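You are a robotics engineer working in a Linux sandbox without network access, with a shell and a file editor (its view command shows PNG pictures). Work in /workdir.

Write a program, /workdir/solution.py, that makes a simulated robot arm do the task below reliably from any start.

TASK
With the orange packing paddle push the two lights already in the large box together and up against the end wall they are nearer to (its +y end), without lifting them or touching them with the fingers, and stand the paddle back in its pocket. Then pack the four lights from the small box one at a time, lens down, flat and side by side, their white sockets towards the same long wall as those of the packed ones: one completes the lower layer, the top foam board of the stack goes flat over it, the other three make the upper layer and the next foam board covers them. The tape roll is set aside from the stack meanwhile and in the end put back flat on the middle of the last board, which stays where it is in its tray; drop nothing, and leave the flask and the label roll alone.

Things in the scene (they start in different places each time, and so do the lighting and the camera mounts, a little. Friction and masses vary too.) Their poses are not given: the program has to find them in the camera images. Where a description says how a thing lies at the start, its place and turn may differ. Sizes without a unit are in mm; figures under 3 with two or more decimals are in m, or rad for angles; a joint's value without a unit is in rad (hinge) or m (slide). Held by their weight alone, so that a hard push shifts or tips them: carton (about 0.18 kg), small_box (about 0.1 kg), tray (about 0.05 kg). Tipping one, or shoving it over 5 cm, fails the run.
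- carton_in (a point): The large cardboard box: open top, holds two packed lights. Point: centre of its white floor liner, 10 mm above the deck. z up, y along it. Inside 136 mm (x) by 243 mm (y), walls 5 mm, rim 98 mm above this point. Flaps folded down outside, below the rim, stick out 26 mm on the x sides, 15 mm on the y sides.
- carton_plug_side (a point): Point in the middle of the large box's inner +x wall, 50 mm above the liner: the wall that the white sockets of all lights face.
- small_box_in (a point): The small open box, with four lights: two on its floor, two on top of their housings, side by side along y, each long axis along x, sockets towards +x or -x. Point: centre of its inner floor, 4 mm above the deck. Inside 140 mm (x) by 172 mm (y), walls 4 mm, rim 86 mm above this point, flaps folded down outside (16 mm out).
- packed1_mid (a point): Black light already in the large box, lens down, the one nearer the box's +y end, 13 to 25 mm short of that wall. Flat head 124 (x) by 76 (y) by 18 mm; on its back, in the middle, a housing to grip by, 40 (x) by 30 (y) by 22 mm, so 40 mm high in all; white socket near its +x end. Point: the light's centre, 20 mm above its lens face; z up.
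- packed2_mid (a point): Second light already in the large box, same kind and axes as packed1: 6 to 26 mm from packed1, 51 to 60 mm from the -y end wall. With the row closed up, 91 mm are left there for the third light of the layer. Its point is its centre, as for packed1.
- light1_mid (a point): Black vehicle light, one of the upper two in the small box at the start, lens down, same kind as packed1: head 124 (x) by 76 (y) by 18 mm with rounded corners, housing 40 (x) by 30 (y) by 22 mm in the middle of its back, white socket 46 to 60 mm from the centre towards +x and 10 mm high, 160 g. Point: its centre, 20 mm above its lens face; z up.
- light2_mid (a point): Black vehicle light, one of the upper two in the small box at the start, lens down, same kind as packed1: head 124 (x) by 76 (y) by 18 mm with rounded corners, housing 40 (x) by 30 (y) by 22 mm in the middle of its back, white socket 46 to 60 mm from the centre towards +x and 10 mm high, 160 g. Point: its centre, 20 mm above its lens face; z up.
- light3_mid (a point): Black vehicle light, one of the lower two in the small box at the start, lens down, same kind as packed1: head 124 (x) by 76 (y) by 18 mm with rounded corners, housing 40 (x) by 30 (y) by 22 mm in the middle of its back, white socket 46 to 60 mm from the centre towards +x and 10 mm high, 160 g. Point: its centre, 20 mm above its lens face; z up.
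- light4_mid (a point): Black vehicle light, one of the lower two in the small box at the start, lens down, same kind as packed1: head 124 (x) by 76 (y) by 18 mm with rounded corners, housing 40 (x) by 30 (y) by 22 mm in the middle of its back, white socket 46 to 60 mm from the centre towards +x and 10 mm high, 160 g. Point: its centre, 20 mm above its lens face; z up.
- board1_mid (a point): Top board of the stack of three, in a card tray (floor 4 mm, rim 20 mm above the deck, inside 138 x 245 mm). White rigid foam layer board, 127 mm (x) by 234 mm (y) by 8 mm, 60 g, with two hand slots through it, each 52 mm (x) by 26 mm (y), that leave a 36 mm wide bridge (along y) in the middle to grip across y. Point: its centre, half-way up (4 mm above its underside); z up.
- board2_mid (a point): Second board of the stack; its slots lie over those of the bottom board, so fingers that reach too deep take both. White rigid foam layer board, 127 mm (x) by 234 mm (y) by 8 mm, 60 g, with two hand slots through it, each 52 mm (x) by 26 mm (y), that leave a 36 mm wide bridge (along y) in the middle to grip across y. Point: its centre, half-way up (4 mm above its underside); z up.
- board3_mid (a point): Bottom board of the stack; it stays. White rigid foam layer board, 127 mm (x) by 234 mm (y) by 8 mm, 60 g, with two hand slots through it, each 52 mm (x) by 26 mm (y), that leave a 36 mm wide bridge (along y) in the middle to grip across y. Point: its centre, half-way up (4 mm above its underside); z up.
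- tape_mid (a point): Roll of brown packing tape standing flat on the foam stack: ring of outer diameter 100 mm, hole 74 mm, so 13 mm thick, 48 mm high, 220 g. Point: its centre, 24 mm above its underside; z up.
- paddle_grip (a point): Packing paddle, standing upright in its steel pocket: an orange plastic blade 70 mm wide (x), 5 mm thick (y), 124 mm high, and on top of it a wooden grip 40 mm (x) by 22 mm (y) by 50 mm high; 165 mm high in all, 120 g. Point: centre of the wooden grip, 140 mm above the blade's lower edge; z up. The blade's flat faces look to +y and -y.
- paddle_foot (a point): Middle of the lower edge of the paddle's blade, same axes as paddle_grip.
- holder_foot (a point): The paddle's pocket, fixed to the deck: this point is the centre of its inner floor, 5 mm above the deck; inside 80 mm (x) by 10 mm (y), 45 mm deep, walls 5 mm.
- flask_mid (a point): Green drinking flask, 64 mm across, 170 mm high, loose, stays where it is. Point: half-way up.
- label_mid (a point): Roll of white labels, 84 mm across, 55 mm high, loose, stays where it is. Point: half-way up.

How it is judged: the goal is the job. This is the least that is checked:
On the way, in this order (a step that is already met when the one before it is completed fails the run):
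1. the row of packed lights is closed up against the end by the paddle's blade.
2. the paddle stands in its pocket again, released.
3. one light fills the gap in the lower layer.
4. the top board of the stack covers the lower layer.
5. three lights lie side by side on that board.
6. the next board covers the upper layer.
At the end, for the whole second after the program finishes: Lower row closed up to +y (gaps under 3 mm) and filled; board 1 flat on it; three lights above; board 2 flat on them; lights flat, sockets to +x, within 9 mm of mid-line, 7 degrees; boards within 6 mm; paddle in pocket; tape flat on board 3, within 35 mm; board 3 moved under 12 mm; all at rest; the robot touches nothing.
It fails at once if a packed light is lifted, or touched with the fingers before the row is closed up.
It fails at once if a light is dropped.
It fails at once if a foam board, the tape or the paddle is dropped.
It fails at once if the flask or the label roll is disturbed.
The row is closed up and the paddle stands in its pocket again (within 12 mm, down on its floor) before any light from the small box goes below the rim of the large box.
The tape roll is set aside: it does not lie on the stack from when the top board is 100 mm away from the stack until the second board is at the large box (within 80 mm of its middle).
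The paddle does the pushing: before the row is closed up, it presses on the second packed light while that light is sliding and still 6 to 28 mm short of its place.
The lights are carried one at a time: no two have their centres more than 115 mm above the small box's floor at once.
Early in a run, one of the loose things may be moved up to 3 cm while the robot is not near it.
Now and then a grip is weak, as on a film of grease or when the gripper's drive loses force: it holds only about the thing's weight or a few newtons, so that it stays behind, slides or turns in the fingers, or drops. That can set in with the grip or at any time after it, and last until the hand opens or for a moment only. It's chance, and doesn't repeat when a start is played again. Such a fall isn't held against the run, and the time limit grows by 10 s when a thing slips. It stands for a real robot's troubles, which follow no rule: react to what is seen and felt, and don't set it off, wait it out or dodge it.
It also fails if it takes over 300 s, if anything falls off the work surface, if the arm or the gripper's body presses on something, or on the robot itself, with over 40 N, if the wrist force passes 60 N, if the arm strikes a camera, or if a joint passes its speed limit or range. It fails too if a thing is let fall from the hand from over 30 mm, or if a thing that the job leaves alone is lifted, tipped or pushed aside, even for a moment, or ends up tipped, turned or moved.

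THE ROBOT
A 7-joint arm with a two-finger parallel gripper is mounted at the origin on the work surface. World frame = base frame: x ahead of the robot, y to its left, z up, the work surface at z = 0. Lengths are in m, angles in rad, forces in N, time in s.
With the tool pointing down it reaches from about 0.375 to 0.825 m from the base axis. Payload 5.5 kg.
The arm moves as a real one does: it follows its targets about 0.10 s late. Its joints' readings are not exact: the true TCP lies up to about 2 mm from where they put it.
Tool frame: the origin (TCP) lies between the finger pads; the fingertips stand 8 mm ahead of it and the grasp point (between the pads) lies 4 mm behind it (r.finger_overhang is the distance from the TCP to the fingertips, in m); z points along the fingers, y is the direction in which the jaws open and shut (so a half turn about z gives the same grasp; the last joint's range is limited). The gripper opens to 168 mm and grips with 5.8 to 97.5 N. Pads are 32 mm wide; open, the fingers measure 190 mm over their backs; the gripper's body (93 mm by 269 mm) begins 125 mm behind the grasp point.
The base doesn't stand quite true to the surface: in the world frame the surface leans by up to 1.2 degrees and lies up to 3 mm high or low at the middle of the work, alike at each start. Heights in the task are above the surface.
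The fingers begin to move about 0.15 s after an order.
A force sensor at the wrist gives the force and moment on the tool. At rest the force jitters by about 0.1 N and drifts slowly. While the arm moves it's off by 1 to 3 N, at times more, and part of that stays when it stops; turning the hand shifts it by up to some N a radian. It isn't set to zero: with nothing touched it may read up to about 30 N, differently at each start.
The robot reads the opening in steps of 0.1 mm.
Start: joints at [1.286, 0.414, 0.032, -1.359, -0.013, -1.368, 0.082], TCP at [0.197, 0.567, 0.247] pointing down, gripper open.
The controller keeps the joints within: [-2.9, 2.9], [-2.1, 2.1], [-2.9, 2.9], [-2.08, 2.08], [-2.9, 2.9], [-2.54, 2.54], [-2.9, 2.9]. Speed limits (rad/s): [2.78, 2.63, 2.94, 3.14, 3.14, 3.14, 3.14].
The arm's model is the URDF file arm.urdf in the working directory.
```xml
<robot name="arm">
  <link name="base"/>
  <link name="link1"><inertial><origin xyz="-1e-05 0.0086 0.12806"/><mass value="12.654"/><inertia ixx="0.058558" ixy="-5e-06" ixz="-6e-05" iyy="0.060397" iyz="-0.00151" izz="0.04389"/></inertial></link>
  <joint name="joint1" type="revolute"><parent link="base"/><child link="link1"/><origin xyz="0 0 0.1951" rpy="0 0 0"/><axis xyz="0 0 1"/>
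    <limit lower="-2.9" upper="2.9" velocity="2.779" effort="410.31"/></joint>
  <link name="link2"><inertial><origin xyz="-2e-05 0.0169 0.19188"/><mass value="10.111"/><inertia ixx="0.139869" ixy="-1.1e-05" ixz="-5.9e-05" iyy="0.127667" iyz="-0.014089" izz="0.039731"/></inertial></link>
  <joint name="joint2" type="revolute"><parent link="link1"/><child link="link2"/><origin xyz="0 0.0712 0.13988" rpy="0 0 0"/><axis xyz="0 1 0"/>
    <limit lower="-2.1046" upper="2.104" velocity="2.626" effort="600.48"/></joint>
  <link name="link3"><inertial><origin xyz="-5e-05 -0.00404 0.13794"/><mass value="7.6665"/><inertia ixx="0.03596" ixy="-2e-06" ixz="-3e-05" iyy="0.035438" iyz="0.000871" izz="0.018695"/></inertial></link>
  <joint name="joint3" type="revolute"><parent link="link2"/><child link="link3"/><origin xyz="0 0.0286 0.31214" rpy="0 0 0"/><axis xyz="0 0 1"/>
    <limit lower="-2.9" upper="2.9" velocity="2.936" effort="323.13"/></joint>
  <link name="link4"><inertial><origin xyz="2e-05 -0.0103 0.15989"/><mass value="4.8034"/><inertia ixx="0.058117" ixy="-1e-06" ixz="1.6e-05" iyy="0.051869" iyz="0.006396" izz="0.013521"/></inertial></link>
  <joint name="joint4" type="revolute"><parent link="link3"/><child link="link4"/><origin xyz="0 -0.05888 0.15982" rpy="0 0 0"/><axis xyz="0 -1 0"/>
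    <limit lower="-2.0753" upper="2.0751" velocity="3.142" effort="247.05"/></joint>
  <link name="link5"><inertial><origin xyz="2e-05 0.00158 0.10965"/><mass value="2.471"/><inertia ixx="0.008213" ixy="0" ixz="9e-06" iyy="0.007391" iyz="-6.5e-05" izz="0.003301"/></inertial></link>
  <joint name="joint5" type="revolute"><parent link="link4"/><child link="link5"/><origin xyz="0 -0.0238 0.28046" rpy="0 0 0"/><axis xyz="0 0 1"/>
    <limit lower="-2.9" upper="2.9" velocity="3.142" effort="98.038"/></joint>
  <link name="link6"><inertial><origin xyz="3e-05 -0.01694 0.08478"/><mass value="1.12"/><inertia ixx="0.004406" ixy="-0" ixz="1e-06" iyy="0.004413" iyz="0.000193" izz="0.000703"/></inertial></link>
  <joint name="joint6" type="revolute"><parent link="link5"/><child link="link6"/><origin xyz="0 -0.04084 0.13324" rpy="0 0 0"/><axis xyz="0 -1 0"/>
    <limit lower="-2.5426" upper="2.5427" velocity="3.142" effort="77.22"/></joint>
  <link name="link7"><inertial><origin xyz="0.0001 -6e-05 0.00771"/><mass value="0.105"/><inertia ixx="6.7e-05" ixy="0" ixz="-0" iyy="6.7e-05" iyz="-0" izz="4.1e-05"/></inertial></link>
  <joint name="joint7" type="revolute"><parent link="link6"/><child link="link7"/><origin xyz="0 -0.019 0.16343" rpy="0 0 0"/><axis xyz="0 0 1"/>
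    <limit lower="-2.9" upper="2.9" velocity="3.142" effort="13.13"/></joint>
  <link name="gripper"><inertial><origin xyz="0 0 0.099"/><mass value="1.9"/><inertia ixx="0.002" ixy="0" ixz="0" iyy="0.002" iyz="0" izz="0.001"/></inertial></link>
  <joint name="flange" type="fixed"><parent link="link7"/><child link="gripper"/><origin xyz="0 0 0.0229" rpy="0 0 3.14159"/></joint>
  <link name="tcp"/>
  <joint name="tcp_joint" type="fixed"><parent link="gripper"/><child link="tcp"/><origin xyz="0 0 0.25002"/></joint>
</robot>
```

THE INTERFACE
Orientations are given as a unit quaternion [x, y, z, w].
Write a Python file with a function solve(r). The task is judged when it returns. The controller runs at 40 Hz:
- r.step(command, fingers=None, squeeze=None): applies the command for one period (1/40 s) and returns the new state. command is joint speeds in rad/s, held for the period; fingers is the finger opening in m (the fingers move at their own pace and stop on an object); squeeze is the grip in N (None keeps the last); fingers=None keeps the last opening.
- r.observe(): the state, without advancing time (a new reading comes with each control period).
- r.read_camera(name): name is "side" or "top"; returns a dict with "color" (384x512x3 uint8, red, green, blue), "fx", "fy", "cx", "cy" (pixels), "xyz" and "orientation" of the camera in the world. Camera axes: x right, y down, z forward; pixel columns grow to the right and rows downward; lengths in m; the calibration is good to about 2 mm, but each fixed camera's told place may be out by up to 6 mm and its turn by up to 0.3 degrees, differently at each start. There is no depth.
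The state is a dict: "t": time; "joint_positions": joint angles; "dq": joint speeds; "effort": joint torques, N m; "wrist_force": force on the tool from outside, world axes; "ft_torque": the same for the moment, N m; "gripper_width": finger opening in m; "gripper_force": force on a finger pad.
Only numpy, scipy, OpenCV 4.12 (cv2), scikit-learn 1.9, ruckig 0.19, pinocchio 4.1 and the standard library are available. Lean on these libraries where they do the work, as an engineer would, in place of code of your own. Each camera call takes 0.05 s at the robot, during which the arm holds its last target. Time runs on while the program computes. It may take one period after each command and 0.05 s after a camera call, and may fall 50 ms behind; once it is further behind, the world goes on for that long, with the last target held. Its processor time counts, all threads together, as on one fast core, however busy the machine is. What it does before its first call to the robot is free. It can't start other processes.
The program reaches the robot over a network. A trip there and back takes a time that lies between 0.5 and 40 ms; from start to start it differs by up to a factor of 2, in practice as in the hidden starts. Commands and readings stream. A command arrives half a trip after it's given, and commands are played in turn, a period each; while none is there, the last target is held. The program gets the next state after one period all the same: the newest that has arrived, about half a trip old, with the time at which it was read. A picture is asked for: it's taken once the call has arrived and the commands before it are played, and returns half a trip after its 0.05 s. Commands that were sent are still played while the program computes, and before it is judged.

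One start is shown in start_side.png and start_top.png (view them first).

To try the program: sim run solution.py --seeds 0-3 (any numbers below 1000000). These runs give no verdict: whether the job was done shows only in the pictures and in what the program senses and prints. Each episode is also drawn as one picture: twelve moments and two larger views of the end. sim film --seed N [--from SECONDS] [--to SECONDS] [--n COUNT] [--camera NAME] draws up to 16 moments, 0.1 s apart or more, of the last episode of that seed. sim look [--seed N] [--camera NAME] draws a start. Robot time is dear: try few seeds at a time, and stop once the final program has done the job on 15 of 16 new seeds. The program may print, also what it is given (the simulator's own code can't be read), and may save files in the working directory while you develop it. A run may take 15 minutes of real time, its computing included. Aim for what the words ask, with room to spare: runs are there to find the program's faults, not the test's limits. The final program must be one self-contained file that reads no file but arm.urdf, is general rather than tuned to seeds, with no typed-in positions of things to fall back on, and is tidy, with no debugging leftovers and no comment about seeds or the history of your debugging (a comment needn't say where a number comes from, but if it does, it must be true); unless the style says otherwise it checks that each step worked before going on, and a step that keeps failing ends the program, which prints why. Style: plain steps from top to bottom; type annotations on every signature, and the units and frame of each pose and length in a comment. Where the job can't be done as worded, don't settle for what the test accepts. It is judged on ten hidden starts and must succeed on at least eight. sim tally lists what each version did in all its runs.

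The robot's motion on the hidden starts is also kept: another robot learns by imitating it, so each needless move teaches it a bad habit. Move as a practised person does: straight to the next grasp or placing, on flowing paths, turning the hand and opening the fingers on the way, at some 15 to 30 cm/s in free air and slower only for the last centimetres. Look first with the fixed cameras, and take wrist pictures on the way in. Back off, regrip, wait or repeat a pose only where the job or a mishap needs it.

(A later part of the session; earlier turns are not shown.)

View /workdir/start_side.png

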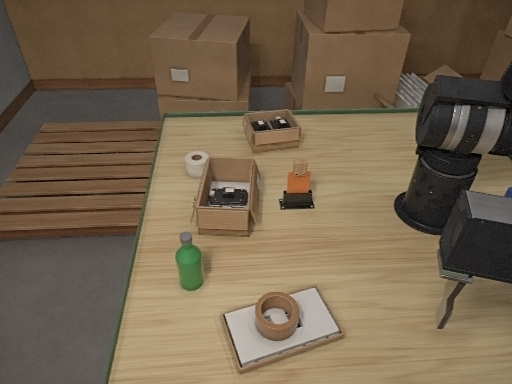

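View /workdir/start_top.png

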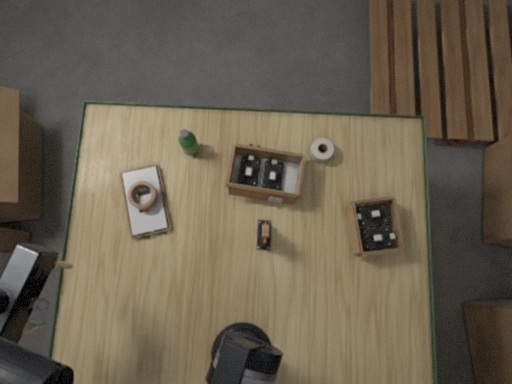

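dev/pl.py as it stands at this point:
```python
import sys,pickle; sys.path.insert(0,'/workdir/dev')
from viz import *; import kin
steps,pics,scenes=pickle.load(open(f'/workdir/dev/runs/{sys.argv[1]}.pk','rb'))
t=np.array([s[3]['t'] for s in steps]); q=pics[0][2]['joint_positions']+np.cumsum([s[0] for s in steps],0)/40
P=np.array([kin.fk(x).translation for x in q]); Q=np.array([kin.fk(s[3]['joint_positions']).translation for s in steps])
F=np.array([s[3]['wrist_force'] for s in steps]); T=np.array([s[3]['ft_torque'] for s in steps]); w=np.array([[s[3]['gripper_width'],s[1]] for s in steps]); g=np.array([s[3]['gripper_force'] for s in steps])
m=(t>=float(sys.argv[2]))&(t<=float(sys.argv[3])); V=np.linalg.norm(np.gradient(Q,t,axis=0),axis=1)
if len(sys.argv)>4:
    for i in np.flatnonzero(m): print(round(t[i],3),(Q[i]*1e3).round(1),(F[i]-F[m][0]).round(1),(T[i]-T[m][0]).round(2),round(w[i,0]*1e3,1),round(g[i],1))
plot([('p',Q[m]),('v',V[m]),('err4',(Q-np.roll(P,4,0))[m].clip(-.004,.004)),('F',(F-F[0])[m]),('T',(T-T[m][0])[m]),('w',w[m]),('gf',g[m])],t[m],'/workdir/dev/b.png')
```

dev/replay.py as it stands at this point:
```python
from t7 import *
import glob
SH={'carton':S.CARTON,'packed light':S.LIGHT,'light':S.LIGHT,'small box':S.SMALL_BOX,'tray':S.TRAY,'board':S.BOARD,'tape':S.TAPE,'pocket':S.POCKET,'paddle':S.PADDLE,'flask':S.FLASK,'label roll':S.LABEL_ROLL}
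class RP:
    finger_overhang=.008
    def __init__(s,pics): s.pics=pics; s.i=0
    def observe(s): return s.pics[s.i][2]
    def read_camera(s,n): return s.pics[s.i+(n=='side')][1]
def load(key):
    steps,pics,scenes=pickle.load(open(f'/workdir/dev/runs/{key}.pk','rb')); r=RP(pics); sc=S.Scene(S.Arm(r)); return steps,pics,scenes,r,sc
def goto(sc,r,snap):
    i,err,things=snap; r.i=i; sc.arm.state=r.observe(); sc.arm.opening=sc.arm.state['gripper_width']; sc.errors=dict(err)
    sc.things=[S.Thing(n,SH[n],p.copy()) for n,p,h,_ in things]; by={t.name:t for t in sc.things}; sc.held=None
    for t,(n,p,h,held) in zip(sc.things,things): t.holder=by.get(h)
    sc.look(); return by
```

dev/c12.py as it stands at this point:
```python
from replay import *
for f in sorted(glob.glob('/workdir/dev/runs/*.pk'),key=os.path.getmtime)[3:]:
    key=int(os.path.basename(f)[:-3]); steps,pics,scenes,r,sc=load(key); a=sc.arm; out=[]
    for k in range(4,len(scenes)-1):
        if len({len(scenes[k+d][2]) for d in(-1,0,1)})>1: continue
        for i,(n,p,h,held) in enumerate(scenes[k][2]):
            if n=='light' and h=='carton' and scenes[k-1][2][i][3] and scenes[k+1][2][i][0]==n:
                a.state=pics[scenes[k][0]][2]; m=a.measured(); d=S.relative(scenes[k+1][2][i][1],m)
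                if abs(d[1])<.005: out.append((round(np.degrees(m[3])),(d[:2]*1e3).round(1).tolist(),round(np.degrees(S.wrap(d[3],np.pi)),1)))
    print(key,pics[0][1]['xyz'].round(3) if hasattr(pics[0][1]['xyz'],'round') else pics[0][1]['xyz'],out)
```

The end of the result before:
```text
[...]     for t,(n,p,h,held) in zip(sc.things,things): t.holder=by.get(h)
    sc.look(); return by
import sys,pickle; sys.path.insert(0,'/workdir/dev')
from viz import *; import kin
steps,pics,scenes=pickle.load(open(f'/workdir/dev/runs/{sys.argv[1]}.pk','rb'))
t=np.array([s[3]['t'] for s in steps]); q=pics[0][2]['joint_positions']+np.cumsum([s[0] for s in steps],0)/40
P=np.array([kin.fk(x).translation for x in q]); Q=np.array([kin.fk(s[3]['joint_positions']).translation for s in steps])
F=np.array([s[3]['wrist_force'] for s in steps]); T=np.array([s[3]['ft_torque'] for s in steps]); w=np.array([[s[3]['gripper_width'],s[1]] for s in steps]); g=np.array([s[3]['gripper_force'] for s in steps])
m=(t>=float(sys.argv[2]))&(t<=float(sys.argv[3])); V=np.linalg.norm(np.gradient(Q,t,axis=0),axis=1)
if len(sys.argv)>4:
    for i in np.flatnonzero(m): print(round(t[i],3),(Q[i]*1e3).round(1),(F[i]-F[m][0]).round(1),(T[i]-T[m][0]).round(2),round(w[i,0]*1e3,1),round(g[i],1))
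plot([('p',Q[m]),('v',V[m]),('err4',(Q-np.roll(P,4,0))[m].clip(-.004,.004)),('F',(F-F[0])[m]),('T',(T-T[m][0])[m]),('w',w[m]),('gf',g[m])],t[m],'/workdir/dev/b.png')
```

```bash
cd /workdir; python3 dev/pl.py 28370 68.3 69.5 p; python3 dev/pl.py 28370 60.2 60.8 p; cat dev/t7.py | head -30; cat dev/viz.py | head -40; ls -t dev/runs/*.txt | head -40
```

```text
68.3 [561.6  35.6 168.4] [0. 0. 0.] [0. 0. 0.] 35.8 16.0
68.325 [561.6  36.4 165.3] [-0.4  0.1 -0.4] [0.01 0.02 0.  ] 35.8 16.0
68.35 [561.5  36.9 162.2] [-0.8  0.6 -0.7] [-0.02  0.03  0.  ] 35.8 16.0
68.375 [561.3  37.1 159. ] [-0.5 -0.4 -0.9] [-0.05  0.03 -0.  ] 35.8 16.0
68.4 [561.1  37.2 155.9] [-0.3 -0.6 -0.3] [-0.08  0.05  0.  ] 35.8 16.0
68.425 [560.9  37.3 152.9] [ 0.1 -0.8 -0.3] [-0.15  0.04  0.01] 35.8 16.0
68.45 [560.8  37.3 149.9] [-0.1 -0.6 -1. ] [-0.1   0.05 -0.  ] 35.8 16.0
68.475 [560.6  37.3 146.9] [-0.5 -0.7 -2.5] [-0.13  0.06 -0.01] 35.8 16.0
68.5 [560.5  37.4 144. ] [-0.2 -2.  -1.1] [-0.12  0.06 -0.01] 35.8 16.0
68.525 [560.5  37.4 141.2] [-0.5 -1.6 -1.3] [-0.11  0.05 -0.01] 35.8 16.0
68.55 [560.4  37.4 138.4] [-0.9 -2.1 -1.1] [-0.11  0.04 -0.01] 35.8 16.0
68.575 [560.3  37.5 135.6] [-0.5 -1.2 -0.5] [-0.12  0.03 -0.  ] 35.8 16.0
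68.6 [560.2  37.5 133. ] [-1.3 -0.3 -0.8] [-0.1   0.04 -0.  ] 35.8 16.0
68.625 [560.   37.5 130.6] [-2.  -1.4 -0.5] [-0.14  0.04 -0.02] 35.8 16.0
68.65 [559.8  37.6 128.4] [-0.9 -0.5 -1.1] [-0.11  0.04  0.01] 35.8 16.0
68.675 [559.6  37.7 126.6] [-1.4 -1.  -1.2] [-0.12  0.06 -0.01] 35.8 16.0
68.7 [559.5  37.9 125. ] [-1.4 -1.4 -0.7] [-0.12  0.09 -0.01] 35.8 16.0
68.725 [559.4  38.1 123.8] [-1.1 -1.3 -0.9] [-0.11  0.06 -0.01] 35.8 16.0
68.75 [559.5  38.3 122.8] [-0.9 -0.5 -0.6] [-0.12  0.06  0.  ] 35.8 16.0
68.775 [559.6  38.4 122.1] [-1.  -0.9 -0.7] [-0.12  0.06 -0.01] 35.8 16.0
68.8 [559.8  38.6 121.5] [-0.9 -1.6 -0.5] [-0.12  0.06 -0.01] 35.8 16.0
68.825 [560.   38.7 121.1] [-0.7 -1.4 -0.7] [-0.12  0.04 -0.  ] 35.8 16.0
68.85 [560.3  38.9 120.7] [-0.9 -1.1  0.2] [-0.12  0.03 -0.01] 35.8 16.0
68.875 [560.4  39.1 120.3] [-0.9 -1.3 -0.3] [-0.1   0.04 -0.01] 35.8 16.0
68.9 [560.6  39.1 119.9] [-1.  -0.8 -0.5] [-0.09  0.04 -0.01] 35.8 16.0
68.925 [560.7  39.2 119.4] [-1.3 -1.1  0.2] [-0.08  0.04 -0.  ] 35.8 16.0
68.95 [560.8  39.3 118.9] [-1.4 -1.5  2.4] [-0.05  0.03 -0.01] 35.8 16.0
68.975 [560.8  39.3 118.4] [-1.2 -1.7  3.8] [-0.27 -0.03 -0.07] 35.8 16.0
69.0 [560.7  39.4 117.8] [-1.7 -1.7  3.8] [-0.32  0.01 -0.07] 35.8 16.0
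69.025 [560.7  39.4 117.2] [-1.2 -1.9  4. ] [-0.35  0.01 -0.07] 35.8 16.0
69.05 [560.7  39.4 116.5] [-1.4 -1.9  3.4] [-0.35  0.   -0.07] 35.8 16.0
69.075 [560.6  39.5 115.9] [-0.7 -1.9  3.6] [-0.37 -0.04 -0.06] 35.8 16.0
69.1 [560.6  39.5 115.2] [-0.9 -2.2  3.5] [-0.38 -0.08 -0.06] 35.8 16.0
69.125 [560.6  39.5 114.5] [-0.5 -1.6  3.6] [-0.38 -0.12 -0.05] 35.8 16.0
69.15 [560.5  39.5 113.8] [-0.2 -1.1  3.4] [-0.37 -0.15 -0.06] 35.8 16.0
69.175 [560.5  39.5 113.1] [-0.1 -1.4  2.9] [-0.36 -0.19 -0.06] 35.8 16.0
69.2 [560.5  39.5 112.4] [-0.2 -0.9  2.8] [-0.32 -0.25 -0.06] 35.8 16.0
69.225 [560.4  39.5 111.8] [-1.8 -0.7 17.9] [-0.15  0.11 -0.05] 35.8 16.0
69.25 [560.4  39.5 111.5] [-1.7 -0.4 28.6] [-0.18  0.26 -0.06] 35.8 16.0
69.275 [560.4  39.5 111.3] [-0.8 -0.8 27.2] [-0.26 -0.02 -0.06] 35.8 16.0
69.3 [560.4  39.5 111.3] [-0.7 -1.7 26.1] [-0.48  0.01 -0.07] 35.8 16.0
69.325 [560.4  39.6 111.4] [-2.1 -2.7 24.3] [-0.77  0.37 -0.08] 35.8 16.0
69.35 [560.4  39.6 111.4] [-3.8 -3.3 21.9] [-0.95  0.86 -0.08] 35.8 16.0
69.375 [560.5  39.6 111.4] [-4.2 -3.3 21.3] [-0.96  0.99 -0.09] 35.8 16.0
69.4 [560.5  39.5 111.4] [-4.  -3.4 21.5] [-0.95  0.99 -0.08] 35.8 16.0
69.425 [560.5  39.6 111.4] [-4.4 -3.4 21.3] [-0.96  0.99 -0.08] 35.8 16.0
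69.45 [560.4  39.5 111.4] [-4.2 -3.3 21.5] [-0.96  0.98 -0.09] 35.8 16.0
69.475 [560.5  39.6 111.4] [-4.4 -3.5 21.4] [-0.96  0.98 -0.09] 35.8 16.0
69.5 [560.4  39.6 111.4] [-4.3 -3.2 21.3] [-0.96  0.98 -0.09] 35.8 16.0
60.208 [566.4 -39.  102.2] [0. 0. 0.] [0. 0. 0.] 29.9 16.0
60.233 [566.7 -39.  101.8] [-0.1  0.2  0.3] [-0.   -0.01  0.01] 29.9 16.0
60.258 [566.9 -39.  101.4] [-1.   0.1  1.1] [-0.03  0.38 -0.03] 29.9 16.0
60.283 [566.8 -39.1 100.9] [-0.6 -0.1  0.6] [-0.04  0.26 -0.01] 29.9 16.0
60.308 [566.8 -39.1 100.4] [-1.  -0.5  0.4] [-0.03  0.32 -0.01] 29.9 16.0
60.333 [566.8 -39.   99.8] [-1.1 -0.7 -0.1] [-0.05  0.29 -0.01] 29.9 16.0
60.358 [566.8 -39.   99.2] [-0.7 -0.3  0.2] [-0.06  0.27 -0.01] 29.9 16.0
60.383 [566.8 -38.8  98.5] [-0.9 -0.6  0.5] [-0.1   0.24 -0.02] 29.9 16.0
60.408 [566.7 -38.6  97.8] [-0.8 -1.3  0.5] [-0.11  0.19 -0.01] 29.9 16.0
60.433 [566.7 -38.1  97.1] [-0.4 -1.3 -0. ] [-0.08  0.13 -0.01] 29.9 16.0
60.458 [566.6 -37.6  96.4] [ 0.3 -0.2 -0.2] [-0.06  0.08 -0.01] 29.9 16.0
60.483 [566.5 -36.9  95.6] [-0.3 -0.4  0.1] [-0.03  0.06 -0.01] 29.9 16.0
60.508 [566.5 -36.2  94.9] [-0.4 -0.4 -0.1] [-0.01  0.03 -0.01] 29.9 16.0
60.533 [566.4 -35.5  94.2] [-0.2  0.4  0.1] [0.03 0.02 0.  ] 29.9 16.0
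60.558 [566.3 -34.9  93.5] [-0.2  1.2  0.4] [0.04 0.01 0.  ] 29.9 16.0
60.583 [566.3 -34.7  93.2] [-2.8 -4.8 32.3] [-1.26  0.6  -0.03] 29.9 16.0
60.608 [566.4 -34.7  92.9] [-4.  -3.6 28. ] [-1.04  1.07 -0.1 ] 29.9 16.0
60.633 [566.5 -34.7  92.9] [-4.5 -4.8 29.1] [-1.3   1.17 -0.15] 29.9 16.0
60.658 [566.5 -34.7  92.9] [-4.  -2.6 27.7] [-0.66  1.07 -0.15] 29.9 16.0
60.683 [566.5 -34.7  92.9] [-4.3 -2.5 26.7] [-0.66  1.17 -0.15] 29.9 16.0
60.708 [566.5 -34.7  92.9] [-5.7 -2.7 24.4] [-0.68  1.55 -0.14] 29.9 16.0
60.733 [566.5 -34.7  92.9] [-5.5 -2.5 22.7] [-0.69  1.57 -0.14] 29.9 16.0
60.758 [566.5 -34.7  92.9] [-4.2 -2.8 21.3] [-0.73  1.14 -0.14] 29.9 16.0
60.783 [566.5 -34.7  92.9] [-4.5 -2.9 20.6] [-0.75  1.21 -0.15] 29.9 16.0
import os,pickle,time,sys; os.chdir('/workdir'); sys.path.insert(0,'/workdir/dev')
import sol_dev as S, numpy as np, cv2; np.set_printoptions(suppress=True,legacy="1.25")
cv2.setNumThreads(1)
class Fake:
    finger_overhang=.008
    def __init__(s,d): s.d=d
    def observe(s): return s.d['state']
    def read_camera(s,n): return s.d[n][0]
def overlay(sc,name,k=3):
    v=sc.views[name]; dr=S.draw(v.camera,sc.standing(),(0,0,512,384),k); im=cv2.resize((np.clip(v.image*(.6+.4*v.clear[...,None])/1.6,0,1)**.8*255).astype('u1')[...,::-1],None,fx=k,fy=k,interpolation=cv2.INTER_CUBIC)
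    p=dr.part[dr.faces]; e=np.zeros(p.shape,bool); e[:-1]|=p[:-1]!=p[1:]; e[:,:-1]|=p[:,:-1]!=p[:,1:]; im[e]=im[e]//2+np.array((0,0,127),'u1'); return im
if __name__=='__main__':
  import glob; ims=[]
  for f in (sys.argv[1:] or sorted(glob.glob('dev/cap/*.pk'))):
    L=[]; S.LOG=lambda *a:L.append(a)
    sc=S.Scene(S.Arm(Fake(pickle.load(open(f,'rb'))))); t=time.process_time()
    try: k=S.survey(sc)
    except S.Failure as e: print('FAIL',e); k=None
    print(f[8:],round(time.process_time()-t,2),*[a[1] for a in L if a[0] in('spots','boxes')],[float(a[2]) for a in L if a[0]=='expect'][0:],[(a[1],a[2].tolist(),a[4],a[5]) for a in L if a[0]=="hand"])
    if len(sys.argv)>1:
        for a in L: print(*a)
    if k:
        L.clear(); [sc.refresh(t) for t in (k.carton,k.small_box,k.tray,k.pocket)]
        print('    ',*[a[1][:3]+str(a[3].tolist()).replace(' ','') for a in L if a[0]=="  pair"], [a for a in L if a[0]=="JUMP"], round(k.tape.match,2), round(k.boards[0].match,2))
    ims.append(overlay(sc,'top',2)[180:640,140:940])
  if len(ims)>=24: cv2.imwrite('dev/a.png',cv2.resize(np.vstack([np.hstack(ims[i*4:i*4+4]) for i in range(6)]),None,fx=.62,fy=.62,interpolation=cv2.INTER_AREA))
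import cv2,numpy as np
from scipy.spatial.transform import Rotation as Rot
def proj(c,P):
    X=(np.atleast_2d(P)-c['xyz'])@Rot.from_quat(c['orientation']).as_matrix()
    return np.c_[c['fx']*X[:,0]/X[:,2]+c['cx'],c['fy']*X[:,1]/X[:,2]+c['cy']]
def crop(c,P,half=64,k=4,gamma=1):
    u,v=proj(c,P)[0]; u0,v0=int(u)-half,int(v)-half
    im=cv2.copyMakeBorder(c['color'][:,:,::-1],300,300,300,300,0)[v0+300:v0+300+2*half,u0+300:u0+300+2*half]
    im=(255*(im/255.)**gamma).astype('u1')
    return cv2.resize(im,None,fx=k,fy=k,interpolation=cv2.INTER_CUBIC),(lambda Q:(proj(c,Q)-[u0,v0]+.5)*k-.5)
def plot(series,t,fn,W=1800,H=200):
    out=[]
    for name,Y in series:
        Y=np.asarray(Y,float).reshape(len(t),-1); im=np.full((H,W,3),255,'u1'); lo,hi=np.nanmin(Y),np.nanmax(Y)+1e-9
        X=(np.asarray(t)-t[0])/(t[-1]-t[0])*(W-1)
        st=max(1,int((t[-1]-t[0])/25))
        for s in range(int(t[0])+1,int(t[-1])+1):
            if s%st: continue
            x=int((s-t[0])/(t[-1]-t[0])*(W-1)); cv2.line(im,(x,0),(x,H),(225,225,225)); cv2.putText(im,str(s),(x,H-3),0,.35,(0,0,0))
        if lo<0<hi: y=int((hi)/(hi-lo)*(H-20)+10); cv2.line(im,(0,y),(W,y),(200,200,200))
        for j in range(Y.shape[1]):
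            cv2.polylines(im,[np.c_[X,(hi-Y[:,j])/(hi-lo)*(H-20)+10].astype('i4')],False,[(0,0,220),(0,160,0),(220,0,0),(0,0,0)][j%4])
        cv2.putText(im,f'{name} [{lo:.4g},{hi:.4g}]',(5,14),0,.5,(0,0,0)); cv2.line(im,(0,H-1),(W,H-1),0); out.append(im)
    cv2.imwrite(fn,np.vstack(out))
dev/runs/27318.txt
dev/runs/28370.txt
dev/runs/29030.txt
dev/runs/29564.txt
dev/runs/29677.txt
dev/runs/27068.txt
dev/runs/27414.txt
dev/runs/28389.txt
dev/runs/30113.txt
dev/runs/28274.txt
dev/runs/29434.txt
dev/runs/29756.txt
dev/runs/27027.txt
dev/runs/30011.txt
dev/runs/29513.txt
dev/runs/25987.txt
dev/runs/27362.txt
dev/runs/30027.txt
dev/runs/27308.txt
dev/runs/28773.txt
dev/runs/26430.txt
dev/runs/28053.txt
dev/runs/26321.txt
dev/runs/27469.txt
```

```bash
cd /workdir; cat > dev/stat.py <<'E'
import sys,re,ast,numpy as np
np.set_printoptions(suppress=True,linewidth=200,precision=1)
import pickle; sys.path.insert(0,'/workdir/dev'); import sol_dev as S
nan=float('nan')
for key in sys.argv[1:]:
    steps,pics,scenes=pickle.load(open(f'/workdir/dev/runs/{key}.pk','rb'))
    class R:
        finger_overhang=.008
        def observe(s): return steps[0][3]
    arm=S.Arm(R()); T=np.array([s[3]['t'] for s in steps])
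    def hand(t): arm.state=steps[min(np.searchsorted(T,t),len(T)-1)][3]; return arm.measured()
    print('==',key); pend=None; last={}
    for l in open(f'/workdir/dev/runs/{key}.txt'):
        w=l.split(); t=float(w[0])
        if w[1]=='grip': g=(w[2],hand(t),eval(l[l.index('['):]))
        if w[1]=='land' and w[2] in('light','board'):
            pend=(g,hand(t),eval(l[l.index('['):l.index(']')+1]))
        if w[1]=='locate' and w[2]=='carton' and pend:
            c=np.array(eval(l[l.index('['):l.index(']')+1]))/(1e3,1e3,1e3,57.3); items=eval(l[l.index('[',l.index(']')):])
            (name,hp,ih),hq,err=pend; pend=None
            rel=S.relative(hq,c); cand=[i for i in items if i[0]==name]
            if not cand: continue
            it=min(cand,key=lambda i:abs(i[2][1]-rel[1]*1e3)); p=S.shifted(c,*np.array(it[2])/(1e3,1e3,1e3,57.3))
            if abs(it[2][1]-rel[1]*1e3)>10: continue
            d=S.relative(p,hq)[:2]*1e3-(ih[0],0); s=np.cos(hq[3]-c[3])
            print(f'{name:6s} pick {hp[:2]*1e3} xdir {np.array([np.cos(hp[3]),np.sin(hp[3])])*s}  err(carton frame) {d*s}  seen {it[2][:2]} yaw {S.wrap(it[2][3],180):.1f} m {it[1]}')
E
OMP_NUM_THREADS=1 python3 dev/stat.py 27068 27414 30113 28389 29677 29564 29030 27318 28370 2>&1 | grep -v Warn
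```

```text
== 27068
light  pick [484.  437.3] xdir [-0.1 -1. ]  err(carton frame) [3.  0.2]  seen [3.3, -71.5] yaw 0.7 m 0.77
board  pick [ 428.4 -346.3] xdir [-0.1 -1. ]  err(carton frame) [0.5 0.6]  seen [1.2, 1.5] yaw 1.0 m 0.86
light  pick [403.1 435.5] xdir [0. 1.]  err(carton frame) [-0.1  1.2]  seen [-0.1, 83.8] yaw -0.7 m 0.88
light  pick [487.  432.9] xdir [-0.1 -1. ]  err(carton frame) [1.  0.8]  seen [1.7, 5.0] yaw -0.2 m 0.9
light  pick [404. 443.] xdir [0.1 1. ]  err(carton frame) [-0.3  0.2]  seen [-0.4, -73.3] yaw 0.2 m 0.84
board  pick [ 424.6 -347.3] xdir [-0.1 -1. ]  err(carton frame) [-0.2  0.3]  seen [-0.6, 0.6] yaw -0.2 m 0.97
== 27414
light  pick [ 438.5 -436.6] xdir [-0.1  1. ]  err(carton frame) [ 2.2 -0.6]  seen [3.0, -70.1] yaw -0.3 m 0.91
board  pick [449.2 316.1] xdir [-0. -1.]  err(carton frame) [ 1.4 -0.3]  seen [3.7, -0.8] yaw 0.3 m 0.88
light  pick [ 353.5 -439.8] xdir [ 0.1 -1. ]  err(carton frame) [-0.9 -0.4]  seen [-0.8, 81.9] yaw 0.1 m 0.91
light  pick [ 438.9 -428.2] xdir [ 0.2 -1. ]  err(carton frame) [-0.3  0. ]  seen [-0.2, 5.0] yaw -0.8 m 0.93
light  pick [ 356.6 -441.9] xdir [-0.1  1. ]  err(carton frame) [ 1.2 -1. ]  seen [1.7, -74.2] yaw -0.2 m 0.86
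board  pick [445.7 315.1] xdir [-0. -1.]  err(carton frame) [ 0.4 -1. ]  seen [1.3, -2.0] yaw -0.3 m 0.96
== 30113
light  pick [534.3 413.6] xdir [ 0.1 -1. ]  err(carton frame) [ 1. -1.]  seen [1.4, -71.3] yaw 0.3 m 0.93
board  pick [ 540.3 -323.8] xdir [ 0. -1.]  err(carton frame) [-0.6 -0.4]  seen [-0.6, -0.9] yaw 0.2 m 0.87
light  pick [449.7 406.4] xdir [-0.  1.]  err(carton frame) [0.1 0. ]  seen [-0.5, 82.8] yaw 0.0 m 0.94
light  pick [533.6 409.1] xdir [ 0. -1.]  err(carton frame) [0.6 0.1]  seen [0.8, 4.0] yaw 0.8 m 0.94
light  pick [451.  411.7] xdir [-0.  1.]  err(carton frame) [ 0.  -0.3]  seen [0.4, -73.5] yaw 0.4 m 0.85
board  pick [ 535.4 -322.4] xdir [ 0. -1.]  err(carton frame) [-0.1 -0.3]  seen [-0.5, -1.0] yaw -0.1 m 0.97
== 28389
light  pick [536.7 387.7] xdir [-0.  1.]  err(carton frame) [-1.1  0.4]  seen [-0.8, -70.3] yaw 1.0 m 0.89
board  pick [ 465.4 -377.7] xdir [-0.1 -1. ]  err(carton frame) [0.8 0.8]  seen [0.9, 1.4] yaw 0.1 m 0.83
light  pick [453.6 386.3] xdir [ 0. -1.]  err(carton frame) [0.7 0.9]  seen [0.8, 83.8] yaw 1.3 m 0.86
light  pick [537.1 395.5] xdir [ 0. -1.]  err(carton frame) [0.8 1. ]  seen [1.3, 5.1] yaw -0.2 m 0.89
light  pick [453.5 389.9] xdir [-0.  1.]  err(carton frame) [-0.4 -0.1]  seen [-0.9, -73.3] yaw 0.7 m 0.85
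board  pick [ 468.4 -378.5] xdir [-0.1 -1. ]  err(carton frame) [1.9 0.8]  seen [1.6, 0.4] yaw 0.1 m 0.87
== 29677
light  pick [440.7 250.2] xdir [-0. -1.]  err(carton frame) [-1.3 -0.7]  seen [-0.8, -70.6] yaw -0.5 m 0.92
board  pick [ 432.7 -331.9] xdir [ 0. -1.]  err(carton frame) [1.  0.2]  seen [1.6, -0.0] yaw 0.0 m 0.87
light  pick [356.3 249.2] xdir [-0.  1.]  err(carton frame) [-0.1  0.2]  seen [0.8, 81.9] yaw 0.2 m 0.9
light  pick [440.6 250.2] xdir [-0.  1.]  err(carton frame) [0.6 0.4]  seen [-0.1, 5.1] yaw -1.0 m 0.91
light  pick [357.8 246.8] xdir [ 0. -1.]  err(carton frame) [-0.2 -0.2]  seen [-0.1, -73.2] yaw 0.0 m 0.81
board  pick [ 433.8 -335. ] xdir [ 0. -1.]  err(carton frame) [ 0.4 -0.2]  seen [-0.3, 0.2] yaw 0.0 m 0.91
== 29564
light  pick [500.1 401.9] xdir [-0.2  1. ]  err(carton frame) [-0.5 -1.5]  seen [-0.7, -72.2] yaw -0.2 m 0.92
light  pick [418.4 385.9] xdir [ 0.2 -1. ]  err(carton frame) [-1.  -0.7]  seen [-0.9, 81.4] yaw 0.2 m 0.91
light  pick [500.3 406.2] xdir [ 0.2 -1. ]  err(carton frame) [-0.7 -0.3]  seen [-0.1, 4.6] yaw -0.6 m 0.91
light  pick [421.2 385.3] xdir [-0.2  1. ]  err(carton frame) [-0.2 -1.3]  seen [-1.2, -74.8] yaw -0.3 m 0.86
== 29030
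light  pick [529.7 418.6] xdir [-0.2  1. ]  err(carton frame) [-1.  -1.4]  seen [-1.2, -72.1] yaw 0.0 m 0.91
board  pick [ 453.7 -397.8] xdir [0.3 0.9]  err(carton frame) [ 3.1 -1. ]  seen [3.6, -0.5] yaw 0.1 m 0.86
light  pick [450.1 409.7] xdir [ 0.2 -1. ]  err(carton frame) [ 1.3 -0.6]  seen [1.9, 82.1] yaw 0.3 m 0.87
light  pick [450.4 405.6] xdir [ 0.1 -1. ]  err(carton frame) [ 1.2 -0.7]  seen [2.9, 3.9] yaw -0.7 m 0.88
light  pick [534.6 424.3] xdir [-0.1  1. ]  err(carton frame) [ 0.6 -1.2]  seen [-0.6, -75.3] yaw 0.5 m 0.83
board  pick [ 454.3 -397.4] xdir [0.3 0.9]  err(carton frame) [ 3.2 -1.2]  seen [3.7, -1.8] yaw 0.0 m 0.95
== 27318
light  pick [ 639.9 -296.2] xdir [ 0. -1.]  err(carton frame) [ 0.1 -0.7]  seen [-0.6, -71.2] yaw 0.4 m 0.92
board  pick [538.8 363.7] xdir [ 0.1 -1. ]  err(carton frame) [ 0.9 -0.2]  seen [3.6, 1.2] yaw 0.5 m 0.89
light  pick [ 555.5 -297.5] xdir [-0.  1.]  err(carton frame) [1.3 0.8]  seen [1.2, 80.3] yaw -0.7 m 0.9
light  pick [ 639.7 -296.3] xdir [-0.  1.]  err(carton frame) [1.9 0.4]  seen [2.3, 5.9] yaw -0.5 m 0.93
light  pick [450.7 -80.8] xdir [-0. -1.]  err(carton frame) [ 0.5 -0.8]  seen [0.4, -73.1] yaw 0.1 m 0.9
board  pick [537.9 361.1] xdir [ 0.1 -1. ]  err(carton frame) [ 0.7 -0.4]  seen [0.8, -0.3] yaw -0.2 m 0.97
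== 28370
light  pick [499.5 318.8] xdir [ 0.1 -1. ]  err(carton frame) [2.8 1.8]  seen [4.1, -68.5] yaw 0.9 m 0.92
board  pick [ 466.4 -316.5] xdir [ 0.1 -1. ]  err(carton frame) [3.1 1.4]  seen [2.6, 1.7] yaw 0.7 m 0.84
light  pick [417.4 309.3] xdir [-0.  1.]  err(carton frame) [-1.7  1.2]  seen [-2.1, 84.2] yaw 0.2 m 0.9
light  pick [500.6 312.7] xdir [-0.  1.]  err(carton frame) [-2.1  1.3]  seen [-1.6, 5.7] yaw 0.1 m 0.9
light  pick [417.2 303.6] xdir [ 0. -1.]  err(carton frame) [3.5 1.1]  seen [4.7, -72.3] yaw 0.4 m 0.83
board  pick [743.8  51.9] xdir [1.  0.1]  err(carton frame) [1.2 0.7]  seen [2.2, -0.9] yaw -0.2 m 0.95
```

```bash
cd /workdir; cat > dev/cal1.py <<'E'
# collect sightings and placement constraints from recorded runs
from replay import *
import glob,multiprocessing as mp
def work(f):
    key=os.path.basename(f)[:-3]
    try:
        steps,pics,scenes,r,sc=load(key)
        if len(scenes)<12: return None
        S.survey(sc); sights=[(0,s) for s in sc.sightings]; cons=[]; told=dict(sc.told)
        def hand(i): sc.arm.state=pics[i][2]; return sc.arm.measured()
        for k,snap in enumerate(scenes):
            if k==0: continue
            i=snap[0]; prev=scenes[k-1]; st=pics[i][2]
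            held=[j for j,t in enumerate(prev[2]) if t[3]]
            h=hand(i)
            release=bool(held) and prev[2][held[0]][0]!='paddle' or (held and k>2)
            if h[2]<.2 and not release and k<len(scenes)-0:
                goto(sc,r,(i,snap[1],prev[2])); n=len(sc.sightings)
                for name in('top','side'): sc.sight_hand(name)
                sights+=[(k,s) for s in sc.sightings[n:]]
            if held and k>=2 and k+1<len(scenes) and prev[2][held[0]][0] in('light','board','tape'):
                j=held[0]; name=prev[2][j][0]; a=scenes[k-2]; b=scenes[k+1]
                hp=hand(prev[0]); hq=h; pa=a[2][j][1]; pb=b[2][j][1]; H=SH[name].size[2]/2
                if S.apart(pa,hp)>.008 or S.apart(pb,hq)>.008 or b[2][j][3] or (pb==prev[2][j][1]).all(): continue
                px=lambda p,e:told['top'].corrected(e['top']).project(p[:3]+(0,0,H))
                cons.append(dict(name=name,k=k-1,hp=hp,hq=hq,pa=px(pa,a[1]),za=pa[2]+H,pb=px(pb,b[1]),zb=pb[2]+H,err=prev[1],holder=b[2][j][2]))
        return key,told,sights,cons
    except Exception as e: print(key,repr(e)); return None
if __name__=='__main__':
    out=[x for x in mp.Pool(6).map(work,sorted(glob.glob('dev/runs/*.pk'))) if x]
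    pickle.dump(out,open('dev/cal.pk','wb'))
    for key,told,s,c in out: print(key,len(s),len(c))
E
nproc; OMP_NUM_THREADS=1 python3 dev/cal1.py
```

```text
4
29513 IndexError('list index out of range')
30011 IndexError('list index out of range')
25987 IndexError('list index out of range')
26321 24 7
26430 25 7
27027 25 5
27068 27 7
27308 27 7
27318 27 7
27414 24 7
27469 25 7
28053 25 5
28274 29 6
28370 27 8
28389 25 7
28773 25 6
29030 27 7
29434 29 5
29564 25 5
29677 25 7
29756 27 4
30027 27 6
30113 24 7
```

```bash
cd /workdir; cat > dev/cal2.py <<'E'
from replay import *
from scipy.optimize import least_squares
import multiprocessing as mp
np.set_printoptions(precision=2,linewidth=200)
D=pickle.load(open('dev/cal.pk','rb'))
def solve(told,ss,x0,MD):
    points=np.array([s.point for s in ss]); weights=np.linalg.inv(np.linalg.cholesky([s.covariance for s in ss]))
    pixels={n:np.array([s.pixels.get(n,c.centre) for s in ss]) for n,c in told.items()}
    signs={n:np.array([[(n in s.pixels)*g] for s in ss]) for n,g in zip(pixels,(1,-1))}
    eo=lambda x:dict(zip(('top','side'),(x*MD).reshape(2,6)))
    def mis(x):
        g=sum(signs[n]*(told[n].corrected(e).point(pixels[n],points[:,2])-points) for n,e in eo(x).items())
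        return np.r_[np.einsum('nij,nj->ni',weights,g[:,:2]).ravel(),x]
    for loss,sc in(('soft_l1',1.5),('cauchy',2.5)): x0=least_squares(mis,x0,loss=loss,f_scale=sc,max_nfev=10,ftol=1e-3).x
    return x0,eo(x0)
def run(cfg):
    rows=[]
    for key,told,sights,cons in D:
        x=np.zeros(12); base=[]
        for k,s in sights:
            s=S.Sighting(s.pixels,s.point.copy(),s.covariance.copy())
            if len(s.pixels)==1:
                n=list(s.pixels)[0]; s.point+=S.turn(S.bearing(s.point))@(cfg.get('rad',0),cfg.get('tan',0),0)+(0,0,cfg.get('z'+n,0)); s.covariance*=cfg.get('w'+n,1)**2
            else: s.covariance*=cfg.get('wpair',1)**2
            base.append((k,s))
        MD=S.MOUNT_DOUBT*cfg.get('md',1); x,_=solve(told,[s for k,s in base if k<=1],x,MD)
        for c in cons:
            extra=[]
            if 'fb' in cfg:
                for d in cons:
                    if d['k']+2<=c['k'] and d['name']!='tape':
                        R=S.turn(d['hq'][3])[:2,:2]; extra.append(S.Sighting({'top':d['pb']},np.r_[d['hq'][:2],d['zb']],R@np.diag([.02,cfg['fb']])**2@R.T))
            x,e=solve(told,[s for k,s in base if k<=c['k']]+extra,x,MD)
            cam=told['top'].corrected(e['top'])
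            a=S.relative(np.r_[cam.point(c['pa'],c['za']),0],c['hp']); b=S.relative(np.r_[cam.point(c['pb'],c['zb']),0],c['hq'])
            s=np.sign(np.cos(c['hq'][3])); rows.append((key,c['name'],c['k'],(b[0]-a[0])*s*1e3,b[1]*s*1e3,np.sin(c['hp'][3])*s*np.sign(c['hp'][1])))
    return rows
def summ(cfg):
    rows=run(cfg); o=str(cfg).ljust(60)
    for n in('light','board'):
        A=np.array([r[3:] for r in rows if r[1]==n]); o+=f' | {n} n{len(A)} x {A[:,0].mean():.2f} rms {np.sqrt((A[:,0]**2).mean()):.2f} max {abs(A[:,0]).max():.1f} out {A[A[:,2]>0,0].mean():.2f} in {A[A[:,2]<0,0].mean():.2f} y {A[:,1].mean():.2f} {np.sqrt((A[:,1]**2).mean()):.2f}'
    return o
if __name__=='__main__':
    for o in mp.Pool(4).map(summ,eval(sys.argv[1])): print(o)
E
OMP_NUM_THREADS=1 python3 dev/cal2.py "[{},{'rad':-.0005},{'rad':-.001},{'wpair':2},{'wpair':.5},{'wtop':2},{'wside':2},{'md':1.5},{'fb':.0006},{'fb':.0003},{'fb':.0004,'rad':-.0006},{'ztop':-.002},{'ztop':.002},{'zside':.001},{'zside':-.001},{'tan':.0004}]"
```

```text
{}                                                           | light n77 x 0.12 rms 1.13 max 3.3 out -0.23 in 0.48 y 0.07 0.77 | board n30 x 0.47 rms 1.47 max 3.2 out 0.54 in 0.39 y 0.21 0.70
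{'rad': -0.0005}                                             | light n77 x -0.37 rms 1.18 max 2.6 out -0.56 in -0.18 y -0.06 0.76 | board n30 x -0.02 rms 1.37 max 2.6 out 0.17 in -0.23 y 0.09 0.67
{'rad': -0.001}                                              | light n77 x -0.86 rms 1.45 max 3.3 out -0.89 in -0.83 y -0.18 0.77 | board n30 x -0.51 rms 1.48 max 3.1 out -0.21 in -0.84 y -0.04 0.66
{'wpair': 2}                                                 | light n77 x 0.03 rms 1.04 max 2.9 out -0.23 in 0.29 y 0.05 0.70 | board n30 x 0.41 rms 1.39 max 2.8 out 0.58 in 0.20 y 0.14 0.52
{'wpair': 0.5}                                               | light n77 x 0.14 rms 1.20 max 3.8 out -0.28 in 0.57 y 0.11 0.80 | board n30 x 0.42 rms 1.38 max 2.8 out 0.34 in 0.51 y 0.25 0.75
{'wtop': 2}                                                  | light n77 x 0.21 rms 1.29 max 3.8 out -0.23 in 0.66 y 0.05 0.86 | board n30 x 0.49 rms 1.52 max 3.1 out 0.38 in 0.61 y 0.25 0.86
{'wside': 2}                                                 | light n77 x 0.07 rms 1.03 max 2.7 out -0.23 in 0.38 y 0.13 0.71 | board n30 x 0.41 rms 1.31 max 2.5 out 0.52 in 0.29 y 0.22 0.59
{'md': 1.5}                                                  | light n77 x 0.18 rms 1.27 max 3.7 out -0.21 in 0.59 y -0.01 0.85 | board n30 x 0.44 rms 1.60 max 3.6 out 0.55 in 0.31 y 0.16 0.76
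{'fb': 0.0006}                                               | light n77 x 0.12 rms 1.01 max 3.3 out -0.19 in 0.43 y 0.08 0.66 | board n30 x 0.36 rms 1.15 max 2.1 out 0.35 in 0.37 y 0.18 0.42
{'fb': 0.0003}                                               | light n77 x 0.12 rms 0.98 max 3.3 out -0.18 in 0.42 y 0.08 0.65 | board n30 x 0.30 rms 1.03 max 2.3 out 0.26 in 0.34 y 0.16 0.33
{'fb': 0.0004, 'rad': -0.0006}                               | light n77 x -0.47 rms 1.08 max 2.7 out -0.56 in -0.39 y 0.01 0.64 | board n30 x -0.22 rms 1.00 max 2.2 out -0.05 in -0.41 y 0.11 0.32
{'ztop': -0.002}                                             | light n77 x -0.15 rms 1.09 max 3.0 out -0.19 in -0.11 y 0.03 0.74 | board n30 x 0.19 rms 1.42 max 3.0 out 0.55 in -0.22 y 0.15 0.69
{'ztop': 0.002}                                              | light n77 x 0.40 rms 1.34 max 3.9 out -0.26 in 1.08 y 0.11 0.81 | board n30 x 0.75 rms 1.66 max 3.4 out 0.52 in 1.01 y 0.28 0.73
{'zside': 0.001}                                             | light n77 x 0.12 rms 1.31 max 3.3 out -0.35 in 0.62 y -0.32 0.85 | board n30 x 0.25 rms 1.44 max 4.0 out 0.08 in 0.45 y -0.19 0.71
{'zside': -0.001}                                            | light n77 x 0.12 rms 1.19 max 3.8 out -0.11 in 0.36 y 0.45 0.89 | board n30 x 0.69 rms 1.75 max 4.0 out 1.01 in 0.32 y 0.61 0.92
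{'tan': 0.0004}                                              | light n77 x 0.06 rms 1.18 max 3.7 out -0.30 in 0.44 y 0.48 0.90 | board n30 x 0.59 rms 1.61 max 3.5 out 0.71 in 0.45 y 0.62 0.92
```

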